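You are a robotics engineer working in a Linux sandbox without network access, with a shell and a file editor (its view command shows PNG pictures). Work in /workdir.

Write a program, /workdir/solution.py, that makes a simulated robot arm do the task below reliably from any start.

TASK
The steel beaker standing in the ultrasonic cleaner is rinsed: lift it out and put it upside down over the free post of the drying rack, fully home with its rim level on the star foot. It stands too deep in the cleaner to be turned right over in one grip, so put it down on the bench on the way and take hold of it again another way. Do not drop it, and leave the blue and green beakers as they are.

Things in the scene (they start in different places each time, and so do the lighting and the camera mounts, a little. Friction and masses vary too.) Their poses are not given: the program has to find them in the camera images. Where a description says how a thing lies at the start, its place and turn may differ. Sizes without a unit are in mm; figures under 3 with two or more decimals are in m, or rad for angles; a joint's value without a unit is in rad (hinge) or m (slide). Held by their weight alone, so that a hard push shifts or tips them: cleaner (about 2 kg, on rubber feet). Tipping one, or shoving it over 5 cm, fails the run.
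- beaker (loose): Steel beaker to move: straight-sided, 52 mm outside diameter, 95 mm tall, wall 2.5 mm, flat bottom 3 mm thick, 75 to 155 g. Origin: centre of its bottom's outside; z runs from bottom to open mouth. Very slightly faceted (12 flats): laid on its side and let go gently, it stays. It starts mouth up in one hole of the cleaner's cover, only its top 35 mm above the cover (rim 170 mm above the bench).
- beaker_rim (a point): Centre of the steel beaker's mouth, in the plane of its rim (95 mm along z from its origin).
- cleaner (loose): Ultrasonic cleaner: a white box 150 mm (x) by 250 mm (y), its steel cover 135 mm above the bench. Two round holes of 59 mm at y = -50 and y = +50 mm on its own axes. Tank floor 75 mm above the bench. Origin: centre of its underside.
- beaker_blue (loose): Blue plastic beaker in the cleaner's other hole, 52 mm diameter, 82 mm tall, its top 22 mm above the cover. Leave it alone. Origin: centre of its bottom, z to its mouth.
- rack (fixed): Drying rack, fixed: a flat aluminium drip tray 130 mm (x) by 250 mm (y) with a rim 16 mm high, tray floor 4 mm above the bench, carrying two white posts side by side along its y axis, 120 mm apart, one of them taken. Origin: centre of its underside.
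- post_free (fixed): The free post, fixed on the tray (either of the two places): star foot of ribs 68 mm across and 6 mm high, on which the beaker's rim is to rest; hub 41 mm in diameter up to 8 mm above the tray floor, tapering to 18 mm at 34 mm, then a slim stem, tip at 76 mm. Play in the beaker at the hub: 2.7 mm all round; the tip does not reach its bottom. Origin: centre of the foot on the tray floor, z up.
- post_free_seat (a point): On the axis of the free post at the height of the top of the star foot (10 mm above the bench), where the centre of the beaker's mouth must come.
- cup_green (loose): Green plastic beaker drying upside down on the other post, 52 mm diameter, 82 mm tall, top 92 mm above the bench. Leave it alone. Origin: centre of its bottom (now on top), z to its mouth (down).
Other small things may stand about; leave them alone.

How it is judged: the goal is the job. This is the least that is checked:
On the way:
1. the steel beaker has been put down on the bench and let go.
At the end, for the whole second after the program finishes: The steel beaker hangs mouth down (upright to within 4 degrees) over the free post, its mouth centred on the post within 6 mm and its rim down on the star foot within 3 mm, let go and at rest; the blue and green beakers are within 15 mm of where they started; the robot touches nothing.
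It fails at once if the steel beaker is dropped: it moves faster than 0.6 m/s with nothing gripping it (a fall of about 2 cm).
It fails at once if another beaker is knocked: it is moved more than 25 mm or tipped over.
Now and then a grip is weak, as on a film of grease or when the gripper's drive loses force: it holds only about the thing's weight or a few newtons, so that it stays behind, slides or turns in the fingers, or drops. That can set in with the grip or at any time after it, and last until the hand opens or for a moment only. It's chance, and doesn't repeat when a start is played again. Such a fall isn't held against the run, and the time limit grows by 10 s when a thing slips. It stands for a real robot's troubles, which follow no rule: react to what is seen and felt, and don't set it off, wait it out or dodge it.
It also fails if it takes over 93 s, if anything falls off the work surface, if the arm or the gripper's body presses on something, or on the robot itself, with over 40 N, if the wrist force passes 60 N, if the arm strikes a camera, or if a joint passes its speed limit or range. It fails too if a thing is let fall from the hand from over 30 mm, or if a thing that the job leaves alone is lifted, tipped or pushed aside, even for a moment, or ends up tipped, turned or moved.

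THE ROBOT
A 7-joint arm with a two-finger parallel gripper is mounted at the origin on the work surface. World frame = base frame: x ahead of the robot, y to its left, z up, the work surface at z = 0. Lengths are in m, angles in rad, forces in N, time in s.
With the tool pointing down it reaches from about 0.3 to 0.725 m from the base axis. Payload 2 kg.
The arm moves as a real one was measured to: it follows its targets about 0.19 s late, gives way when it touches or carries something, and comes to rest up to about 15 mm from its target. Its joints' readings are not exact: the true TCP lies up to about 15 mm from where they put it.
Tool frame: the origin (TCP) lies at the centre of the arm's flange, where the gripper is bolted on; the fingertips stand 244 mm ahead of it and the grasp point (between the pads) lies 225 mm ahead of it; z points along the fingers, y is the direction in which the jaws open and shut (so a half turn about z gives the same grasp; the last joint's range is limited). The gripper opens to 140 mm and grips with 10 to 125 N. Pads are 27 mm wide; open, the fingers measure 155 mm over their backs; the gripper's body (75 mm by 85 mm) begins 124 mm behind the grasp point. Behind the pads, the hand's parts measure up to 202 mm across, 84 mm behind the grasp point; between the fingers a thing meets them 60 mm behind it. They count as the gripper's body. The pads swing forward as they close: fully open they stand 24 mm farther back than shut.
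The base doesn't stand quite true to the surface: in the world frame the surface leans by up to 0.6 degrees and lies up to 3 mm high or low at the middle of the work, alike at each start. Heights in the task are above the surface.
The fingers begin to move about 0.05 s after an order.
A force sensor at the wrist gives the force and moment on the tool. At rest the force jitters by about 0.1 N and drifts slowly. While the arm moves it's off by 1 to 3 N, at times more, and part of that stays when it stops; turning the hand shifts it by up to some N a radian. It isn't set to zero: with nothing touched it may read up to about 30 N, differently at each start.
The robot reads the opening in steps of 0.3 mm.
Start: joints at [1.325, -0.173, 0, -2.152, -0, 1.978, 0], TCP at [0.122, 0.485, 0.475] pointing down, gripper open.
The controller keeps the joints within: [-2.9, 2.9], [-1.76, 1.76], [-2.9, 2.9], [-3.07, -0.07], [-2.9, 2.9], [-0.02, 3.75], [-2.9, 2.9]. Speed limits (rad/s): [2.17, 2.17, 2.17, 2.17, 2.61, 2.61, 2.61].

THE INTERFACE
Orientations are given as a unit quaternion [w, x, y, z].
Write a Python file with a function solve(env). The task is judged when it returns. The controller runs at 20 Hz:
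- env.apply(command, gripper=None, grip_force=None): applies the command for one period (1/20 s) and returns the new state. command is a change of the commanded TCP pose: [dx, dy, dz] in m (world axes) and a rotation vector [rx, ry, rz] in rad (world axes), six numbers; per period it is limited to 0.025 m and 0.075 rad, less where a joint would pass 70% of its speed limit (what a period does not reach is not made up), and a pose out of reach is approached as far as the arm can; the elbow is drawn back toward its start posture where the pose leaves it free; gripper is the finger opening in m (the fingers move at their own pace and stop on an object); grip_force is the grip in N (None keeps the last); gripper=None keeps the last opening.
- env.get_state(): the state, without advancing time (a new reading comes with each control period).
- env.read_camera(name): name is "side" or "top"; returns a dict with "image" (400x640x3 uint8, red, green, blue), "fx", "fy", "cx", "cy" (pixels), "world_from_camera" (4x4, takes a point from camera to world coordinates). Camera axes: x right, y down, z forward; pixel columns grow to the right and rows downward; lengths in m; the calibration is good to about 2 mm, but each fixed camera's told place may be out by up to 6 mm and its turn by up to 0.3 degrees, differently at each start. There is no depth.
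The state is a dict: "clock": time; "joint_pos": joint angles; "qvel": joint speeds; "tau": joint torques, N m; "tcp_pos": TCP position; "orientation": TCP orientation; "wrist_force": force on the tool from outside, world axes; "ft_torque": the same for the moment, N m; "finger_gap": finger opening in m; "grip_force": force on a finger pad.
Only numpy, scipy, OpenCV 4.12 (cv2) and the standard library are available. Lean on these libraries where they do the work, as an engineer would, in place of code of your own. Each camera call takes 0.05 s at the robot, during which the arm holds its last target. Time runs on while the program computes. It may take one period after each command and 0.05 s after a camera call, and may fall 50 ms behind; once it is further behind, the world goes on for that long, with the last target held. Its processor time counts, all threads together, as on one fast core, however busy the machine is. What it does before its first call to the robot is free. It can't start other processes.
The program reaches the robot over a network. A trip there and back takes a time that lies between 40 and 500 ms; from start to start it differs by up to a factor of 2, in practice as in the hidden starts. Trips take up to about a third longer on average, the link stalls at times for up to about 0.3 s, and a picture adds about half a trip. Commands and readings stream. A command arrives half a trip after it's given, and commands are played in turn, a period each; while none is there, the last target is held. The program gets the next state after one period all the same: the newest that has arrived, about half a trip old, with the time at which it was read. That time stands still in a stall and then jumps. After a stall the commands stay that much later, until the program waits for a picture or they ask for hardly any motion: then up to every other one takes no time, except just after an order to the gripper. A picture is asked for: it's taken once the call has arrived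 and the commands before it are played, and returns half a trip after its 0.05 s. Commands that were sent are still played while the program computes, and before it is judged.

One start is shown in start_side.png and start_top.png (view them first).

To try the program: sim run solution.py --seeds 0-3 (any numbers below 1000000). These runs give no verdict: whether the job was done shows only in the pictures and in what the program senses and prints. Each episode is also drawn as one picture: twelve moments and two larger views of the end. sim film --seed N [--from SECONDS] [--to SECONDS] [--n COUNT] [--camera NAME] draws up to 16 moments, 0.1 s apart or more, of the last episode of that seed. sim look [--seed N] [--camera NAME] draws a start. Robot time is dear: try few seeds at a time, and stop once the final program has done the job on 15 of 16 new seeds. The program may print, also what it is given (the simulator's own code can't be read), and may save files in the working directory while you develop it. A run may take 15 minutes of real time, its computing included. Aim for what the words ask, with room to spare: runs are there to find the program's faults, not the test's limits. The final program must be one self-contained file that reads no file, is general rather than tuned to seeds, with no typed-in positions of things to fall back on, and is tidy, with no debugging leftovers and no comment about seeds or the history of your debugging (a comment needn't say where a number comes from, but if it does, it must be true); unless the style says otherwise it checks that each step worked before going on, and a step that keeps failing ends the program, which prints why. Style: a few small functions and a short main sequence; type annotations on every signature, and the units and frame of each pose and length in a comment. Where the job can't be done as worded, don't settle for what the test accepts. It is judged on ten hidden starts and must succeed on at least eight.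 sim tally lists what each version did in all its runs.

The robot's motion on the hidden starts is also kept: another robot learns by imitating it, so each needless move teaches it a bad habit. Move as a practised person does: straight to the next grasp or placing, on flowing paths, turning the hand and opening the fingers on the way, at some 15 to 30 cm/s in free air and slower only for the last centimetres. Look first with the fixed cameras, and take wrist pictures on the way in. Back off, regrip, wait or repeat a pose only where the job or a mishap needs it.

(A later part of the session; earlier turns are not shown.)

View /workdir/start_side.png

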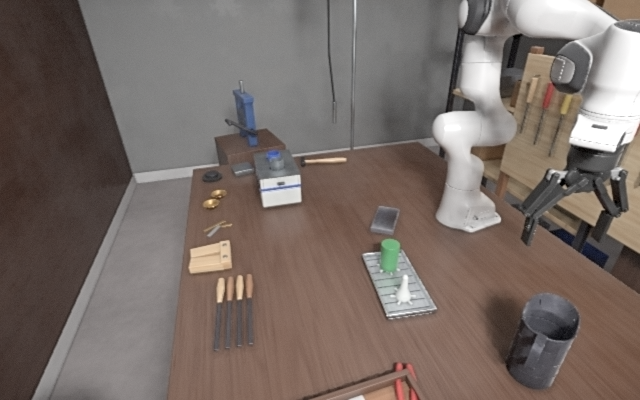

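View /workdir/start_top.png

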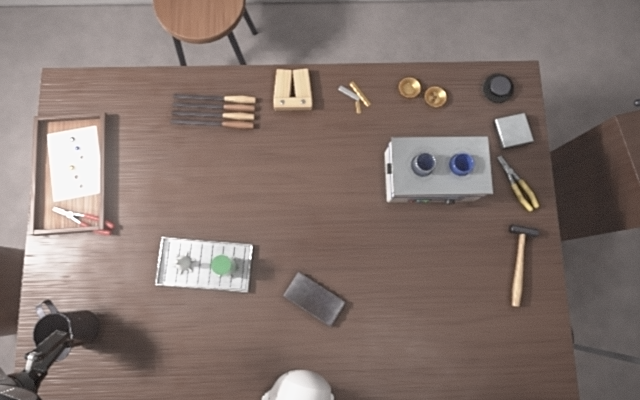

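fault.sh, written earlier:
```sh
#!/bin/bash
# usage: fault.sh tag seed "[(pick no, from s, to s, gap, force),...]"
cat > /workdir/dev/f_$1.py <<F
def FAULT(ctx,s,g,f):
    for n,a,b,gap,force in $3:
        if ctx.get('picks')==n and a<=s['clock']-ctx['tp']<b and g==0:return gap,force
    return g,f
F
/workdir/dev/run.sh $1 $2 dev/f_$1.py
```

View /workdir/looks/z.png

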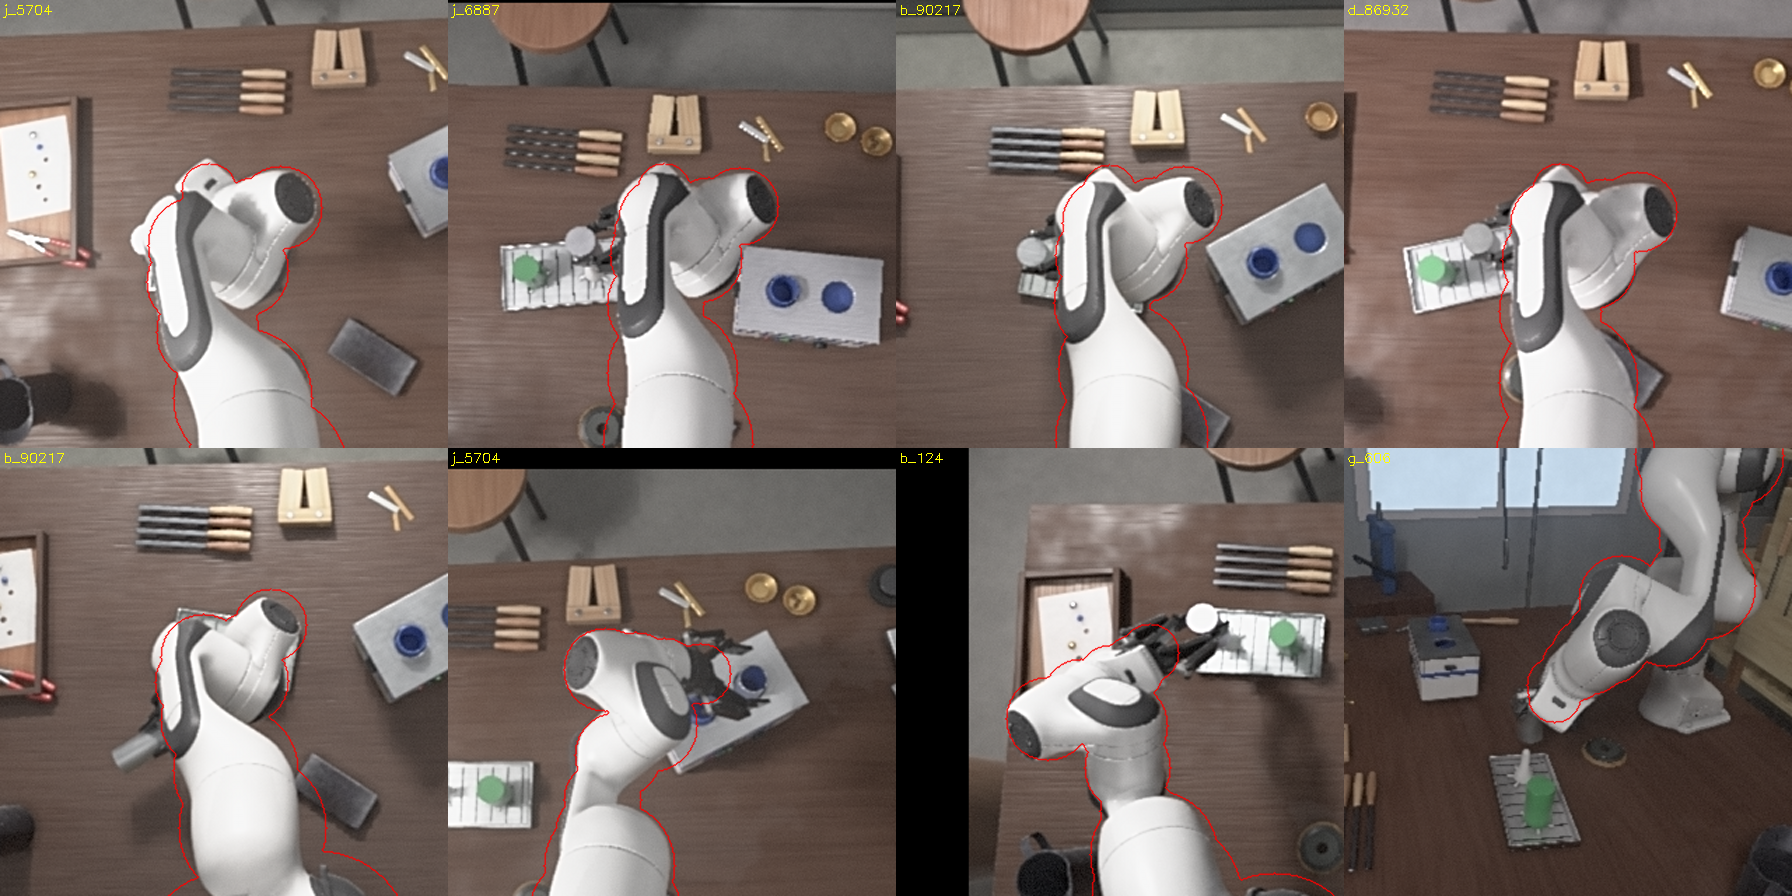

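```bash
cd /workdir; PYTHONPATH=dev python - <<'E'
from ed import Ed
with Ed() as e:
    e.span("        (1, 0, 0, 0, 0.125)","    frames = link_frames(joints)[:, table",'''        (1, 0, 0, 0, 0.125), (2, 0, 0, -0.2, 0.08), (2, 0, 0, -0.1, 0.08),
        (3, 0, 0, 0.04, 0.09), (3, 0, 0, -0.04, 0.09),
        (4, 0, 0, -0.3, 0.075), (4, 0, 0.02, -0.22, 0.07), (4, 0, 0.06, -0.15, 0.055),
        (4, 0, 0.08, -0.08, 0.05), (4, 0, 0.08, 0, 0.06), (4, 0, 0, 0, 0.06),
        (6, 0, 0, -0.14, 0.055), (6, 0, 0, -0.08, 0.055), (6, 0.045, 0.045, -0.025, 0.042),
        (6, 0, 0, -0.02, 0.05), (6, 0, 0, 0.03, 0.045), (6, 0, 0, 0.07, 0.048)])
''')
    e.span("    def score(p: Array) -> Array:\n        return top.match(outline","        raise Failure(f\"the {name}",'''    def score(p: Array, yaw: float = 0.0) -> Array:
        return top.match(outline(rough + at_height(p, 0.0), heading(p[:, 2] + yaw)))

    rough_yaw = best_fit(score, [0.01, 0.01, 3.3], 2000)[0][2]
    best, quality = best_fit(lambda p: score(p, rough_yaw), [0.012, 0.012, 0.1], 300)
    if quality < CLEARLY_SEEN:
''')
    e.span("def place(","def withdraw",'''def set_down(arm: Arm, hand: Pose, on_post: bool) -> float:
    """Lower the beaker until it is stopped; returns how far (m) above `hand` that was, or inf."""
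    if on_post:
        arm.slide_home(hand)
    elif not arm.touch_down(hand):
        return np.inf
    return arm.hand.pos[2] - hand.pos[2]


def place(arm: Arm, scene: Scene, held: Beaker, to_post: bool) -> Beaker:
    """Put the held beaker on the post if wanted and possible, else on the bench; returns its pose."""
    for _ in range(MAX_PLACINGS):
        placing = choose_post_placing(scene, arm.joints, held) if to_post else None
        goal, jaws = placing or choose_bench_placing(scene, arm.joints, held)
        on_post = scene.is_home(goal)
        hover = holding_at(held, goal, jaws).raised(POST_HOVER if on_post else BENCH_HOVER)
        arrived = travel(arm, scene, lift_needed(scene, held.in_world(arm.aim)), hover, held)
        seen = see_held(arm.look(scene), arm.hand, held)
        before, held = held, between_pads(seen, arm.hand)
        arm.offset += seen.centre - held.in_world(arm.hand).centre
        if not arrived or held.axis @ before.axis < np.cos(0.1):
            print("The beaker has turned in the fingers." if arrived else "Something was in the way.")
            continue
        short = set_down(arm, holding_at(held, goal, jaws), on_post)
        if short < 0.01:
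            arm.work_fingers(OPEN_GAP, Pose(at_height(arm.aim.pos, arm.hand.pos[2]), arm.aim.rot), 8)
            return goal
        print("The beaker did not come to rest at the height it should.")
        if on_post and abs(short - (TIP_Z - SEAT_Z)) < 0.012:
            held = Beaker(held.centre, -held.axis)  # the post's tip has met the closed end
    raise Failure("the beaker could not be put down")


''')
    e.rep("    arm.work_fingers(OPEN_GAP, grip, 8)","    arm.work_fingers(OPEN_GAP, grip, 8)")
    e.rep("    contours, _ = cv2.findContours(top.finger_mask(hand, gap, zoom), cv2","    mask = top.finger_mask(hand, gap, zoom)\n    contours, _ = cv2.findContours(mask, cv2")
    e.rep("    shift, _ = best_fit(lambda p: side.match(","    shift, _ = best_fit(\n        lambda p: side.match(")
    e.rep("    return np.mean([\n        view.match(cylinder(beakers, view.eye), full=full * view.scale(beakers.centre)) for view in views], axis=0)","    return np.mean([view.match(cylinder(beakers, view.eye), full=full * view.scale(beakers.centre))\n                    for view in views], axis=0)")
    e.rep("    propped = fit_beaker(views, lying, lying.centre, np.cross(UP, lying.axis), [","    hinge = np.cross(UP, lying.axis)\n    propped = fit_beaker(views, lying, lying.centre, hinge, [")
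    e.rep("            cost += rate(scene, postures, side_grips(centres, leaning(yaw, sign * LEAN))[downward], (\"top\",))[0]","            next_grips = side_grips(centres, leaning(yaw, sign * LEAN))\n            cost += rate(scene, postures, next_grips[downward], (\"top\",))[0]")
    e.rep("        command = np.concatenate([order.pos - self.sent.pos - swing, (order.rot * self.sent.rot.inv()).as_rotvec()])","        turn = (order.rot * self.sent.rot.inv()).as_rotvec()\n        command = np.concatenate([order.pos - self.sent.pos - swing, turn])")
    e.rep("            error = np.concatenate([due.pos + self.offset - hand.pos, (due.rot * hand.rot.inv()).as_rotvec()])","            error = np.append(due.pos + self.offset - hand.pos, (due.rot * hand.rot.inv()).as_rotvec())")
    e.rep("            change = loads[-1] - loads[0]\n            if change[2] > TOUCH_FORCE or np.linalg.norm(change[3:]) > TOUCH_MOMENT or self.load[2] > BUMP_FORCE:","            change = loads[-1] - loads[0]\n            jolt = change[2] > TOUCH_FORCE or np.linalg.norm(change[3:]) > TOUCH_MOMENT\n            if jolt or self.load[2] > BUMP_FORCE:")
    e.rep("    knots = Pose(np.array([pose.pos for pose in poses]), Rotation.concatenate([pose.rot for pose in poses]))","    knots = Pose(np.array([p.pos for p in poses]), Rotation.concatenate([p.rot for p in poses]))")
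    e.rep("def hand_poses(frames: Array) -> Pose:\n","def hand_poses(frames: Array) -> Pose:\n    \"\"\"The hand's poses for link frames as from link_frames.\"\"\"\n")
    e.rep("    def look_past_fingers(self, scene: Scene) -> list[View]:\n","    def look_past_fingers(self, scene: Scene) -> list[View]:\n        \"\"\"Fresh views in which the fingers cannot be taken for the beaker.\"\"\"\n")
    e.rep("    def hand(self) -> Pose:\n","    def hand(self) -> Pose:\n        \"\"\"Where the hand is, world frame.\"\"\"\n")
    e.rep("    def aim(self) -> Pose:\n","    def aim(self) -> Pose:\n        \"\"\"Where the hand was last sent, world frame.\"\"\"\n")
    e.rep("OPEN_GAP, EMPTY_GAP = 0.09, 0.04          # m between the pads; under EMPTY_GAP nothing is held","START_GAP, OPEN_GAP = 0.14, 0.09          # m between the pads\nEMPTY_GAP = 0.04                          # m; fingers that close further hold nothing")
    e.rep("finger_mask(arm.start, 0.14)","finger_mask(arm.start, START_GAP)")
    e.rep("        detour = np.minimum(","        # A grip that does not lean over the bottom end means another stop on the bench.\n        detour = np.minimum(")
    e.rep("(travel from `joints`, crowding, blocked view)","(travel from `joints`, crowding, blocked view)")
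E
awk 'length>108{print FILENAME": "FNR": "length}' solution.py
python dev/t2b.py > data/plan.txt; python - <<'E'
import re,numpy as np
L=open('/workdir/data/plan.txt').read().splitlines()
A=np.array([[list(map(float,m)) for m in re.findall(r'y *(\S+) c *(\S+) g *(\S+) v *(\S+) m(\S+)\]',l)] for l in L]);print(A.shape);print(A.min(0));print(A.max(0));print(np.unique(A[:,3,0],return_counts=True))
for l,a in zip(L,A):
    if a[:,2].min()<22 or a[:,3].min()<8:print(l)
E
dev/fault.sh k 12 "[(2,4.2,4.5,.06,60)]"
```

```text
solution.py: 543: 109
(94, 4, 5)
[[ -75.      7.2    31.     23.      0.61]
 [ -45.      2.7    23.     10.      0.27]
 [ -45.      2.9    27.     39.      0.55]
 [-150.      6.3    26.     -7.      0.32]]
[[15.    9.1  51.   60.    1.29]
 [30.    5.5  78.   73.    0.71]
 [30.    5.   96.   83.    1.19]
 [30.     inf 56.   83.    1.07]]
(array([-150., -135., -120., -105.,  -30.,  -15.,    0.,   15.,   30.]), array([ 3, 11, 20,  3,  3,  6, 21, 25,  2]))
0 0.16 0.11 [y -15 c 7.8 g 43 v 37 m0.77] [y  15 c 3.0 g 53 v 63 m0.50] [y  15 c 3.0 g 78 v 66 m1.10] [y -30 c 8.9 g 54 v  6 m0.37]
13 0.17 0.11 [y -15 c 7.9 g 39 v 47 m1.18] [y -30 c 2.8 g 49 v 65 m0.34] [y -30 c 3.0 g 64 v 60 m1.08] [y -30 c 9.2 g 55 v  4 m0.37]
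57 0.12 0.11 [y -15 c 7.5 g 50 v 52 m1.27] [y -15 c 3.0 g 40 v 55 m0.40] [y -15 c 3.0 g 49 v 74 m1.15] [y -30 c 9.0 g 54 v  2 m0.45]
79 0.14 0.11 [y -15 c 8.3 g 42 v 30 m0.81] [y  15 c 3.0 g 48 v 67 m0.42] [y  15 c 3.1 g 76 v 63 m0.90] [y  15 c10.5 g 26 v -7 m0.50]
seed 12: ran (25.82 s, 0.46 s of it while the program computed)
  peaks (forces smoothed over 0.04 s; joint_speed as a share of its limit): {'wrist_N': 7.04, 'joint_speed': 0.52}
  printed:
      0.4 hole [ 0.535 -0.414  0.075] seat [0.559 0.094 0.01 ] side [-2.  -1.1  1.7] 0.71
      5.0 fingers [-10.9  12.5   0. ] 0.33
      6.2 touch_down True err [-4.7 -1.3  8.5] [-0.1  1.8  0.2] off [-10.9  12.5   0. ]
      6.8 held [25.9 -0.  28.9] [-0.715 -0.    -0.699] gap 50.9 off [-9.1  9.5 -8.5] q [-0.1  0.6 -0.4 -1.5 -0.6  1.9 -1.2]
      6.9 choose_bench_placing (([ 0.457, -0.112,  0.026]), ([-0.5  , -0.866,  0.   ]), ([ 0.866, -0.5  ,  0.   ])) 0.11
     10.2 see_held [ 8.4  1.2 12.2] 1.7 [0.53, 0.55]
     11.8 touch_down True err [-1.8  2.4  3.7] [ 0.3 -0.   0.1] off [-3.4  6.2 -8.5]
     12.6 see_resting (([ 0.45 , -0.104,  0.033]), ([-0.481, -0.877, -0.   ])) [0.57, 0.26, 0.6]
     15.3 fingers [-5.4  2.3  0. ] 0.38
     16.9 touch_down True err [ 2. -2. -8.] [-0.5  0.1  0.3] off [-8.7  8.5 -8.5]
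     17.5 held [-17.8  -0.   11.5] [-0.716  0.     0.699] gap 50.9 off [-9.7  9.  -0.5] q [ 0.2  0.5 -0.  -2.  -0.6  1.9 -0.5]
     17.5 choose_post_placing (([0.559, 0.094, 0.058]), ([-0., -0., -1.]), ([1., 0., 0.])) 0.02
     20.4 see_held [8.  6.3 3.8] 0.3 [0.5, 0.51]
     22.4 slide_home None err [0.9 2.3 7.5] [ 1.  -0.1  0.1] off [-1.8  8.9 -0.6]
     24.5 see_resting (([0.561, 0.094, 0.057]), ([ 0.,  0., -1.])) [0.31]
    The beaker hangs on the post.
    saved k_9770
seed 12 drawn, picture: /workdir/pics/film_22_12.png
1 run
```

```bash
cd /workdir; PYTHONPATH=dev python - <<'E'
from ed import Ed
with Ed() as e:
    e.rep("        view.ignore(cv2.fillPoly(np.zeros(view.image.shape[:2], np.uint8), hole.round().astype(np.int32), 1))","        blank = np.zeros(view.image.shape[:2], np.uint8)\n        view.ignore(cv2.fillPoly(blank, hole.round().astype(np.int32), 1))")
E
sim run solution.py --seeds 79 | tee data/final_79.txt; sim run solution.py --seeds 100-107 | tee data/final_a.txt
```

```text
seed 79: ran (27.54 s, 0.35 s of it while the program computed)
  peaks (forces smoothed over 0.04 s; joint_speed as a share of its limit): {'wrist_N': 9.93, 'joint_speed': 0.51}
  printed:
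    The beaker hangs on the post.
seed 79 drawn, picture: /workdir/pics/film_23_79.png
1 run
seed 100: ran (25.14 s, 0.41 s of it while the program computed)
  peaks (forces smoothed over 0.04 s; joint_speed as a share of its limit): {'wrist_N': 7.07, 'joint_speed': 0.52}
  printed:
    The beaker hangs on the post.
seed 101: ran (30.62 s, 0.55 s of it while the program computed)
  peaks (forces smoothed over 0.04 s; joint_speed as a share of its limit): {'wrist_N': 7.87, 'joint_speed': 0.51}
  printed:
    Trying again: the beaker is not in the fingers.
    The beaker hangs on the post.
seed 102: ran (25.71 s, 0.39 s of it while the program computed)
  peaks (forces smoothed over 0.04 s; joint_speed as a share of its limit): {'wrist_N': 6.09, 'joint_speed': 0.51}
  printed:
    The beaker hangs on the post.
seed 103: ran (27.18 s, 0.41 s of it while the program computed)
  peaks (forces smoothed over 0.04 s; joint_speed as a share of its limit): {'wrist_N': 10.12, 'joint_speed': 0.52}
  printed:
    The beaker hangs on the post.
seed 104: ran (25.86 s, 0.38 s of it while the program computed)
  peaks (forces smoothed over 0.04 s; joint_speed as a share of its limit): {'wrist_N': 8.25, 'joint_speed': 0.53}
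  printed:
    The beaker hangs on the post.
seed 105: ran (27.83 s, 0.37 s of it while the program computed)
  peaks (forces smoothed over 0.04 s; joint_speed as a share of its limit): {'wrist_N': 12.18, 'joint_speed': 0.6}
  printed:
    The beaker hangs on the post.
seed 106: ran (26.94 s, 0.42 s of it while the program computed)
  peaks (forces smoothed over 0.04 s; joint_speed as a share of its limit): {'wrist_N': 8.73, 'joint_speed': 0.51}
  printed:
    The beaker hangs on the post.
seed 107: ran (26.43 s, 0.34 s of it while the program computed)
  peaks (forces smoothed over 0.04 s; joint_speed as a share of its limit): {'wrist_N': 12.1, 'joint_speed': 0.58}
  printed:
    The beaker hangs on the post.
seed 100 drawn, picture: /workdir/pics/film_31_100.png
seed 101 drawn, picture: /workdir/pics/film_31_101.png
seed 102 drawn, picture: /workdir/pics/film_31_102.png
seed 103 drawn, picture: /workdir/pics/film_31_103.png
seed 104 drawn, picture: /workdir/pics/film_31_104.png
seed 105 drawn, picture: /workdir/pics/film_31_105.png
seed 106 drawn, picture: /workdir/pics/film_31_106.png
seed 107 drawn, picture: /workdir/pics/film_31_107.png
8 run
```

```bash
cd /workdir; cat > dev/ends.py <<'E'
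import sys,cv2,numpy as np
from viz import sheet
o=[]
for f in sys.argv[1:]:
    im=cv2.imread(f);c=np.hstack([im[730:1070,30:560],im[790:1130,730:1130]]);cv2.putText(c,f[-7:-4],(5,20),0,.7,(0,255,255),2);o.append(c)
sheet(o,2,'looks/z.png')
E
python dev/ends.py pics/film_31_10?.png
```

View /workdir/looks/z.png

View /workdir/pics/film_31_101.png

```text
Traceback (most recent call last):
  File "/workdir/dev/ends.py", line 5, in <module>
    im=cv2.imread(f);c=np.hstack([im[730:1070,30:560],im[790:1130,730:1130]]);cv2.putText(c,f[-7:-4],(5,20),0,.7,(0,255,255),2);o.append(c)
                       ~~~~~~~~~^^^^^^^^^^^^^^^^^^^^^^^^^^^^^^^^^^^^^^^^^^^^^
ValueError: all the input array dimensions except for the concatenation axis must match exactly, but along dimension 0, the array at index 0 has size 340 and the array at index 1 has size 335
```

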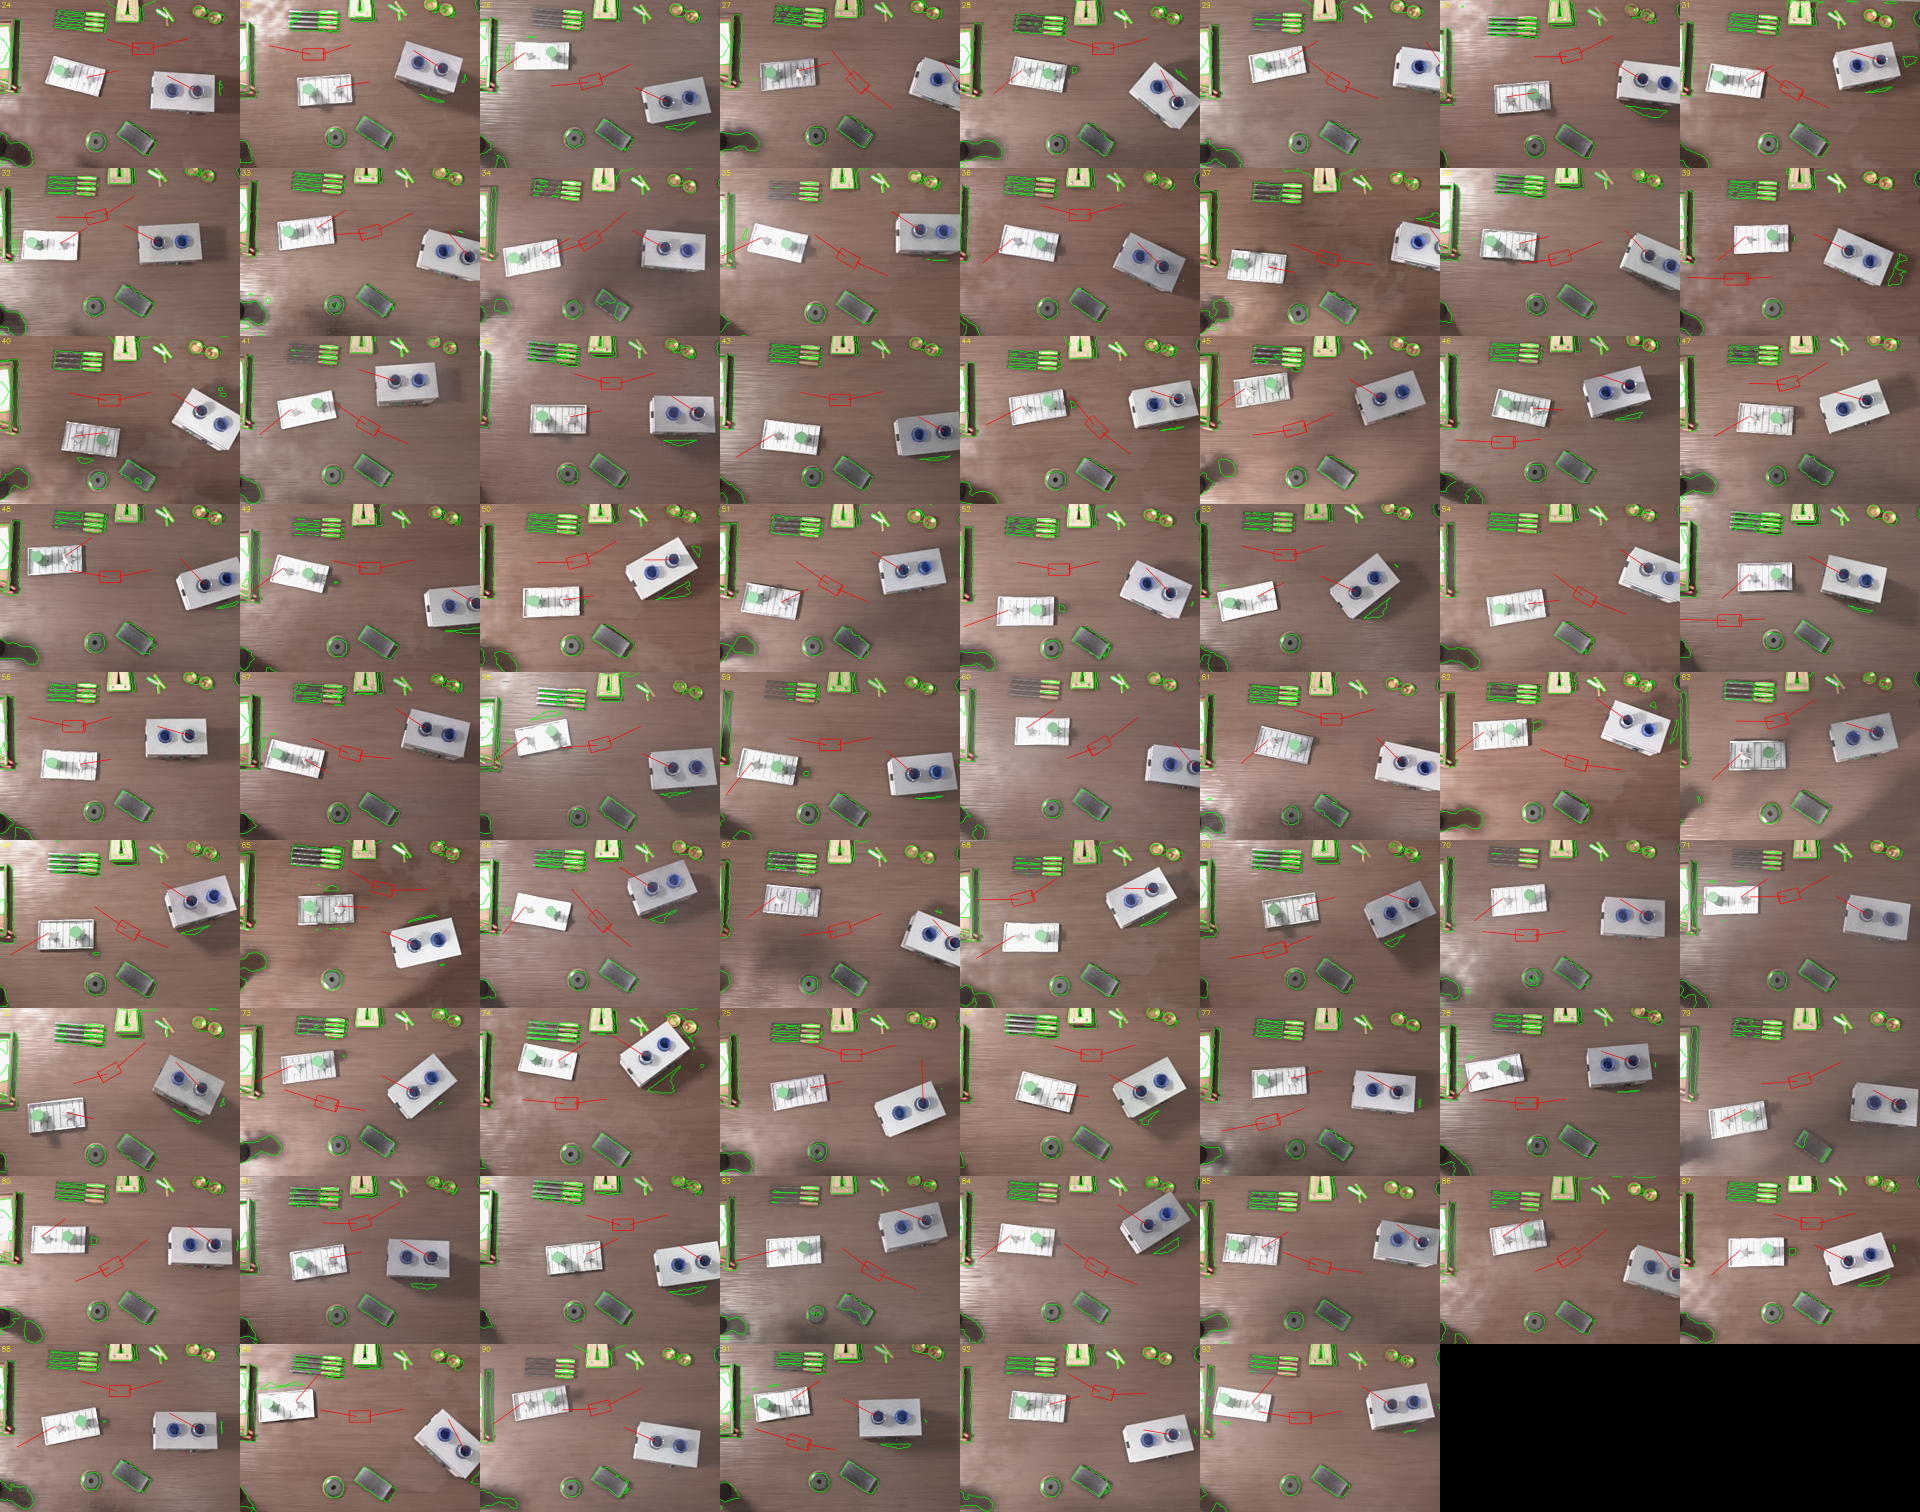

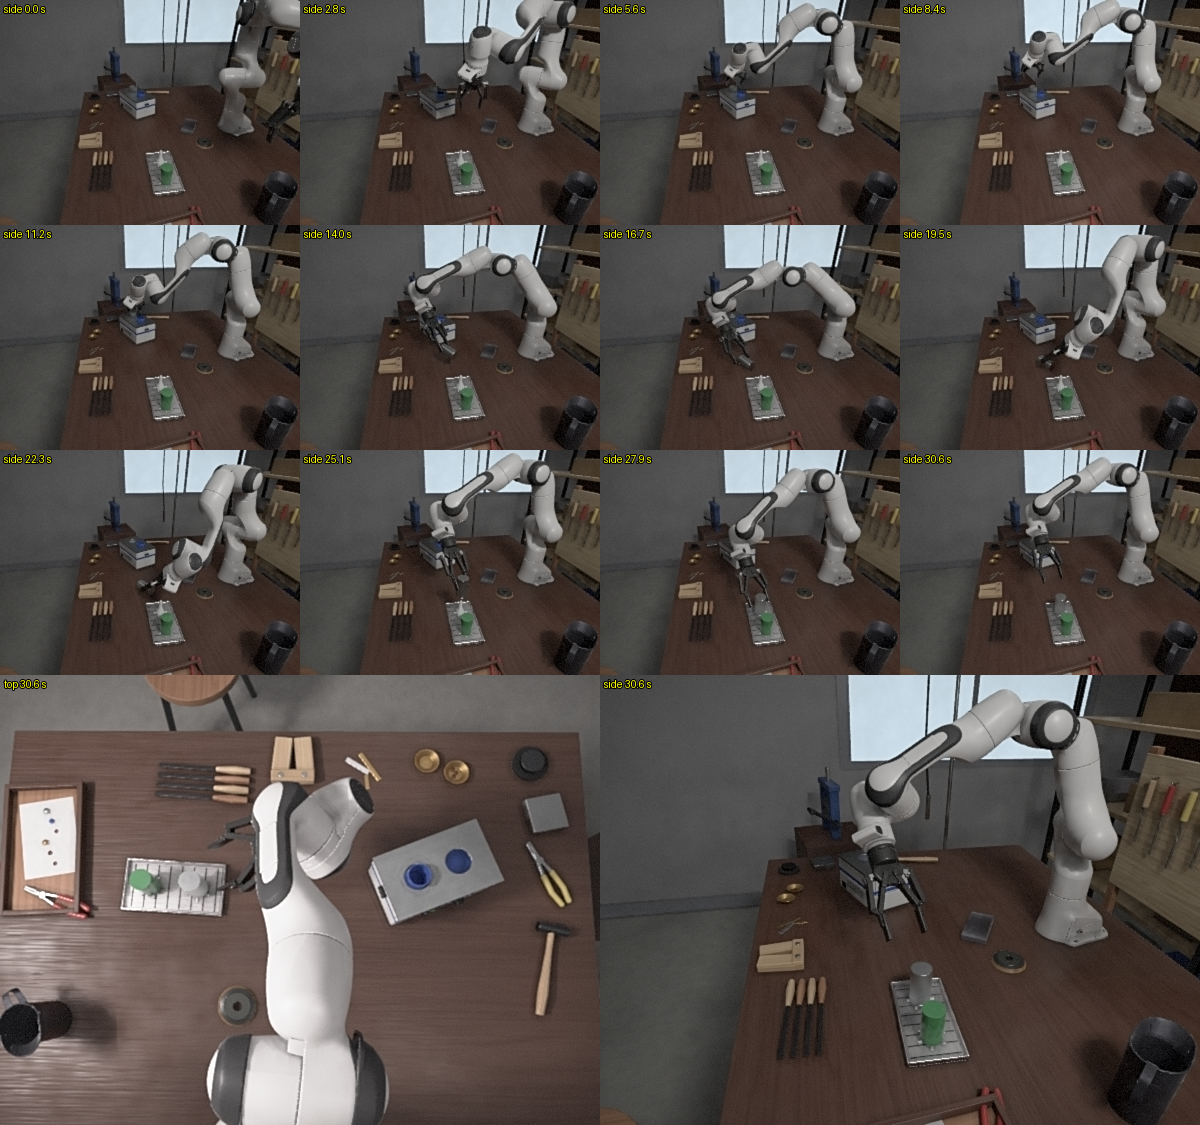

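```bash
cd /workdir; sed -i 's/790:1130/785:1125/' dev/ends.py; python dev/ends.py pics/film_31_10?.png; mv looks/z.png looks/ends_a.png
sim run solution.py --seeds 108-115 | tee data/final_b.txt | grep -v drawn; python dev/ends.py $(grep -o '/workdir/pics/.*png' data/final_b.txt); mv looks/z.png looks/ends_b.png; sim run solution.py --seeds 101
```

View /workdir/looks/ends_a.png

View /workdir/looks/ends_b.png

```text
seed 108: ran (26.38 s, 0.38 s of it while the program computed)
  peaks (forces smoothed over 0.04 s; joint_speed as a share of its limit): {'wrist_N': 9.37, 'joint_speed': 0.51}
  printed:
    The beaker hangs on the post.
seed 109: ran (25.59 s, 0.41 s of it while the program computed)
  peaks (forces smoothed over 0.04 s; joint_speed as a share of its limit): {'wrist_N': 7.66, 'joint_speed': 0.5}
  printed:
    The beaker hangs on the post.
seed 110: ran (26.67 s, 0.39 s of it while the program computed)
  peaks (forces smoothed over 0.04 s; joint_speed as a share of its limit): {'wrist_N': 7.25, 'joint_speed': 0.5}
  printed:
    The beaker hangs on the post.
seed 111: ran (25.79 s, 0.46 s of it while the program computed)
  peaks (forces smoothed over 0.04 s; joint_speed as a share of its limit): {'wrist_N': 7.97, 'joint_speed': 0.52}
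  printed:
    The beaker hangs on the post.
seed 112: ran (26.06 s, 0.31 s of it while the program computed)
  peaks (forces smoothed over 0.04 s; joint_speed as a share of its limit): {'wrist_N': 9.62, 'joint_speed': 0.55}
  printed:
    The beaker hangs on the post.
seed 113: ran (27.95 s, 0.34 s of it while the program computed)
  peaks (forces smoothed over 0.04 s; joint_speed as a share of its limit): {'wrist_N': 7.49, 'joint_speed': 0.52}
  printed:
    The beaker hangs on the post.
seed 114: ran (25.28 s, 0.37 s of it while the program computed)
  peaks (forces smoothed over 0.04 s; joint_speed as a share of its limit): {'wrist_N': 8.86, 'joint_speed': 0.52}
  printed:
    The beaker hangs on the post.
seed 115: ran (27.43 s, 0.38 s of it while the program computed)
  peaks (forces smoothed over 0.04 s; joint_speed as a share of its limit): {'wrist_N': 7.39, 'joint_speed': 0.5}
  printed:
    The beaker hangs on the post.
8 run
seed 101: ran (26.1 s, 0.33 s of it while the program computed)
  peaks (forces smoothed over 0.04 s; joint_speed as a share of its limit): {'wrist_N': 7.59, 'joint_speed': 0.51}
  printed:
    The beaker hangs on the post.
seed 101 drawn, picture: /workdir/pics/film_40_101.png
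1 run
```

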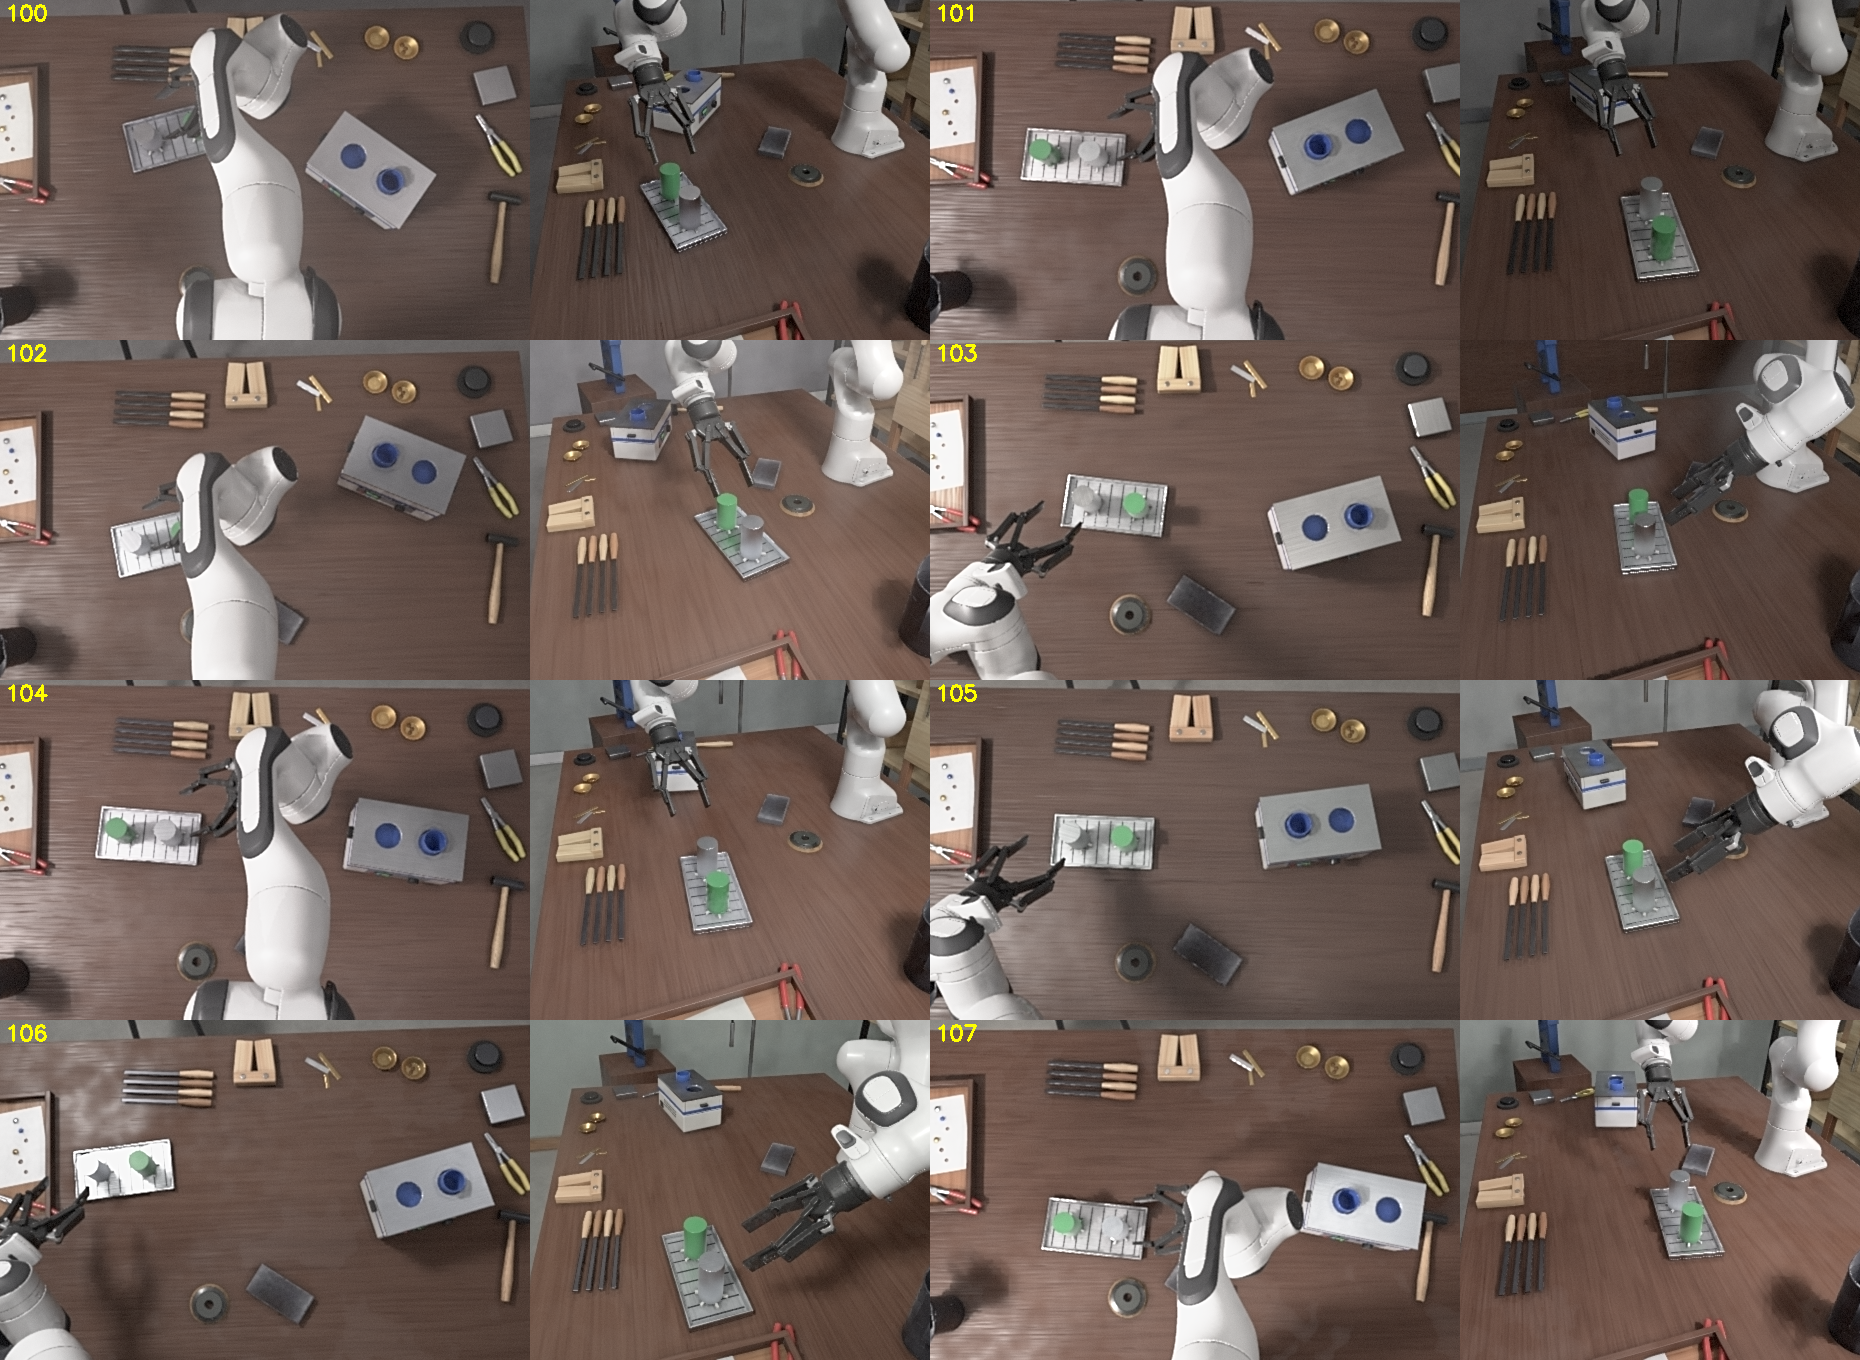

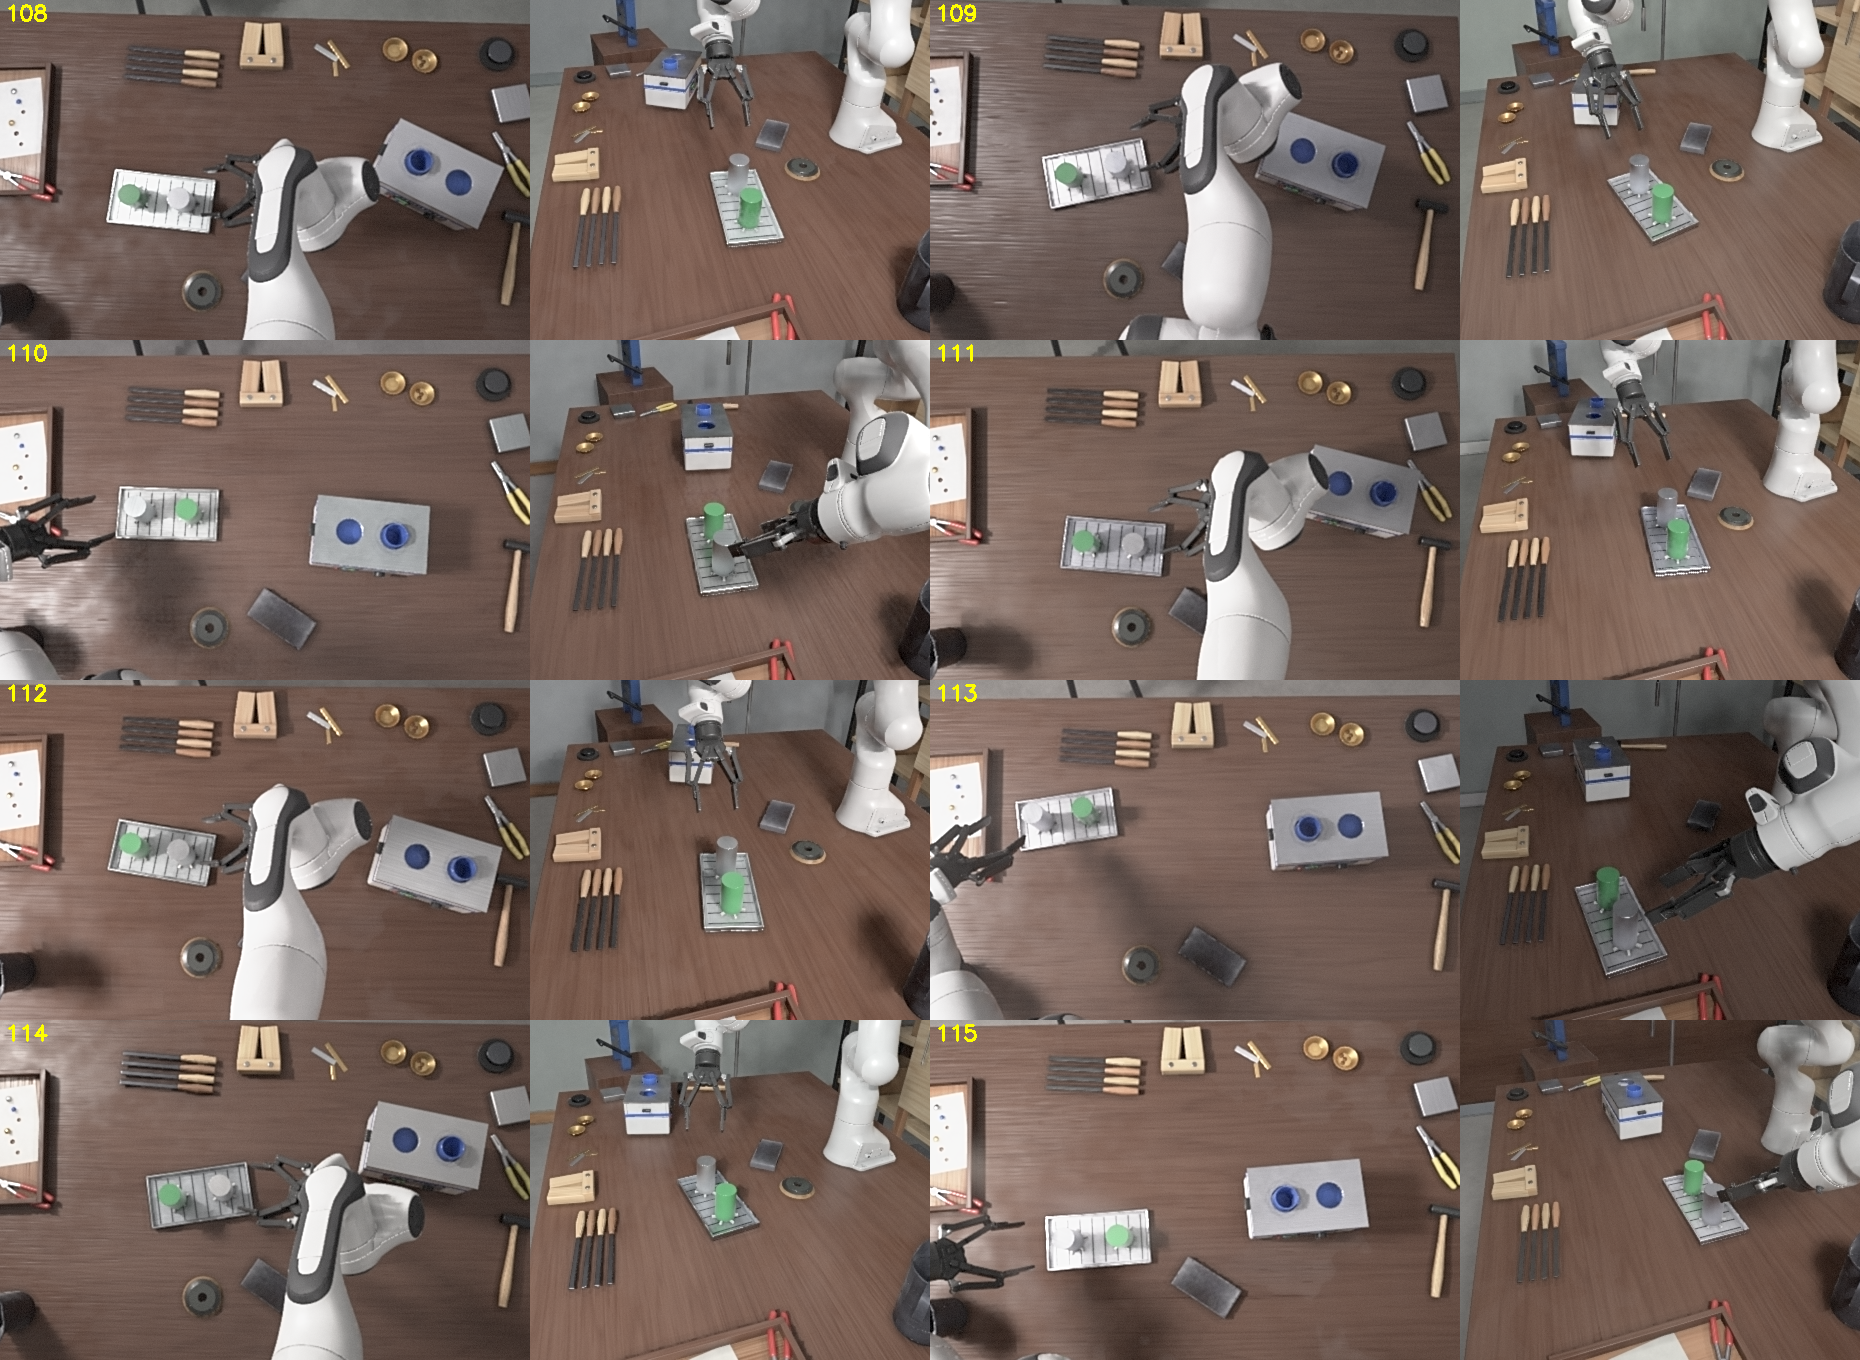

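```bash
cd /workdir; p=$(sim film --seed 115 --from 19.5 --to 27 --n 6 --camera side | grep -o '/workdir/pics/.*png'); cp $p looks/z.png; sim tally | tail -25
python - <<'E'
import ast,re
s=open('solution.py').read();t=ast.parse(s)
for f in ast.walk(t):
    if isinstance(f,ast.FunctionDef):
        if f.returns is None or any(a.annotation is None and a.arg!='self' for a in f.args.args):print('unannotated',f.name)
        if len(re.findall(r'\b'+f.name+r'\b',s))<2 and f.name not in('solve','__getitem__'):print('unused',f.name)
print([n for n in set(re.findall(r'\b[A-Z_]{4,}\b',s)) if len(re.findall(r'\b'+n+r'\b',s))<2], re.findall(r'(?i)seed|open\(|debug',s), len(s.splitlines()))
E
```

View /workdir/looks/z.png

```text
versions 1-5: 10 runs
version 6, dev/traced.py: 1 runs, on seeds 7; peak wrist force 23 N, highest fall 38 mm, largest shift of a thing to be left alone 0 mm
version 7, dev/traced.py: 1 runs, on seeds 7; peak wrist force 9 N, highest fall 0 mm, largest shift of a thing to be left alone 0 mm
version 8, dev/traced.py: 1 runs, on seeds 8; peak wrist force 7 N, highest fall 0 mm, largest shift of a thing to be left alone 0 mm
version 9, dev/traced.py: 1 runs, on seeds 7; peak wrist force 9 N, highest fall 40 mm, largest shift of a thing to be left alone 0 mm
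version 10, dev/traced.py: 1 runs, on seeds 8; peak wrist force 14 N, highest fall 0 mm, largest shift of a thing to be left alone 0 mm
version 11, dev/traced.py: 1 runs, on seeds 9; peak wrist force 14 N, highest fall 0 mm, largest shift of a thing to be left alone 0 mm
version 12, dev/traced.py: 1 runs, on seeds 10; peak wrist force 10 N, highest fall 88 mm, largest shift of a thing to be left alone 2 mm
version 13, dev/traced.py: 1 runs, on seeds 11; peak wrist force 28 N, highest fall 46 mm, largest shift of a thing to be left alone 0 mm
version 14, dev/traced.py: 1 runs, on seeds 11; peak wrist force 20 N, highest fall 55 mm, largest shift of a thing to be left alone 0 mm
version 15, dev/traced.py: 2 runs, on seeds 68,77; peak wrist force 16 N, highest fall 0 mm, largest shift of a thing to be left alone 1 mm
version 16, dev/traced.py: 1 runs, on seeds 12; peak wrist force 7 N, highest fall 15 mm, largest shift of a thing to be left alone 0 mm
version 17, solution.py as it stands: 18 runs, on seeds 79,100-115; peak wrist force 12 N, highest fall 3 mm, largest shift of a thing to be left alone 1 mm
['CHAIN_APPROX_NONE', 'RETR_EXTERNAL', 'INTER_LINEAR'] [] 963
```

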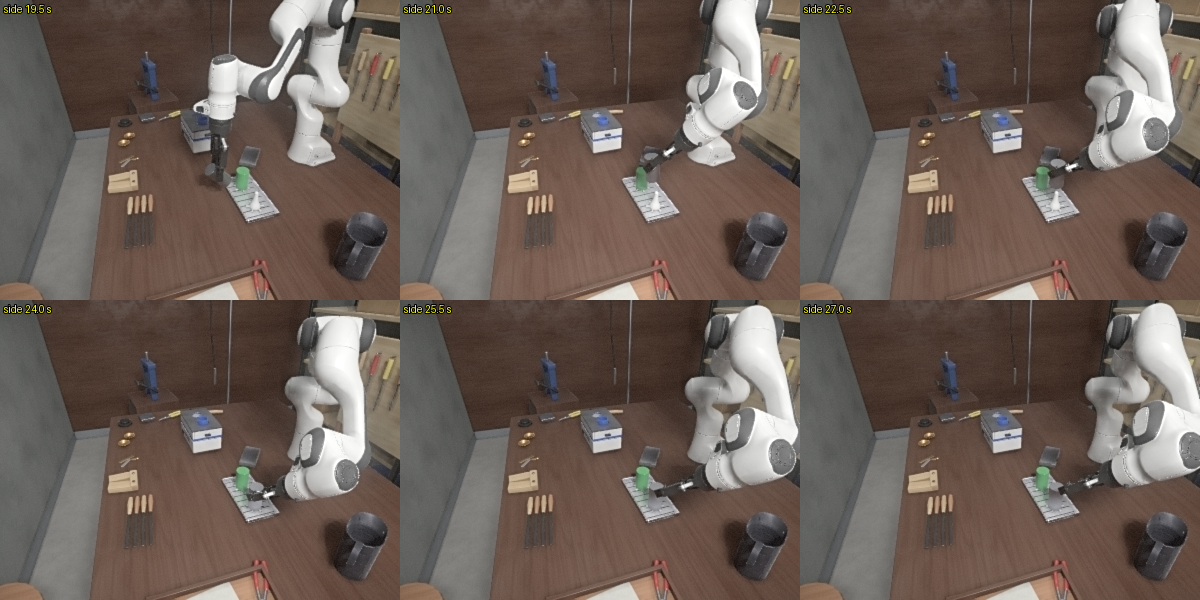

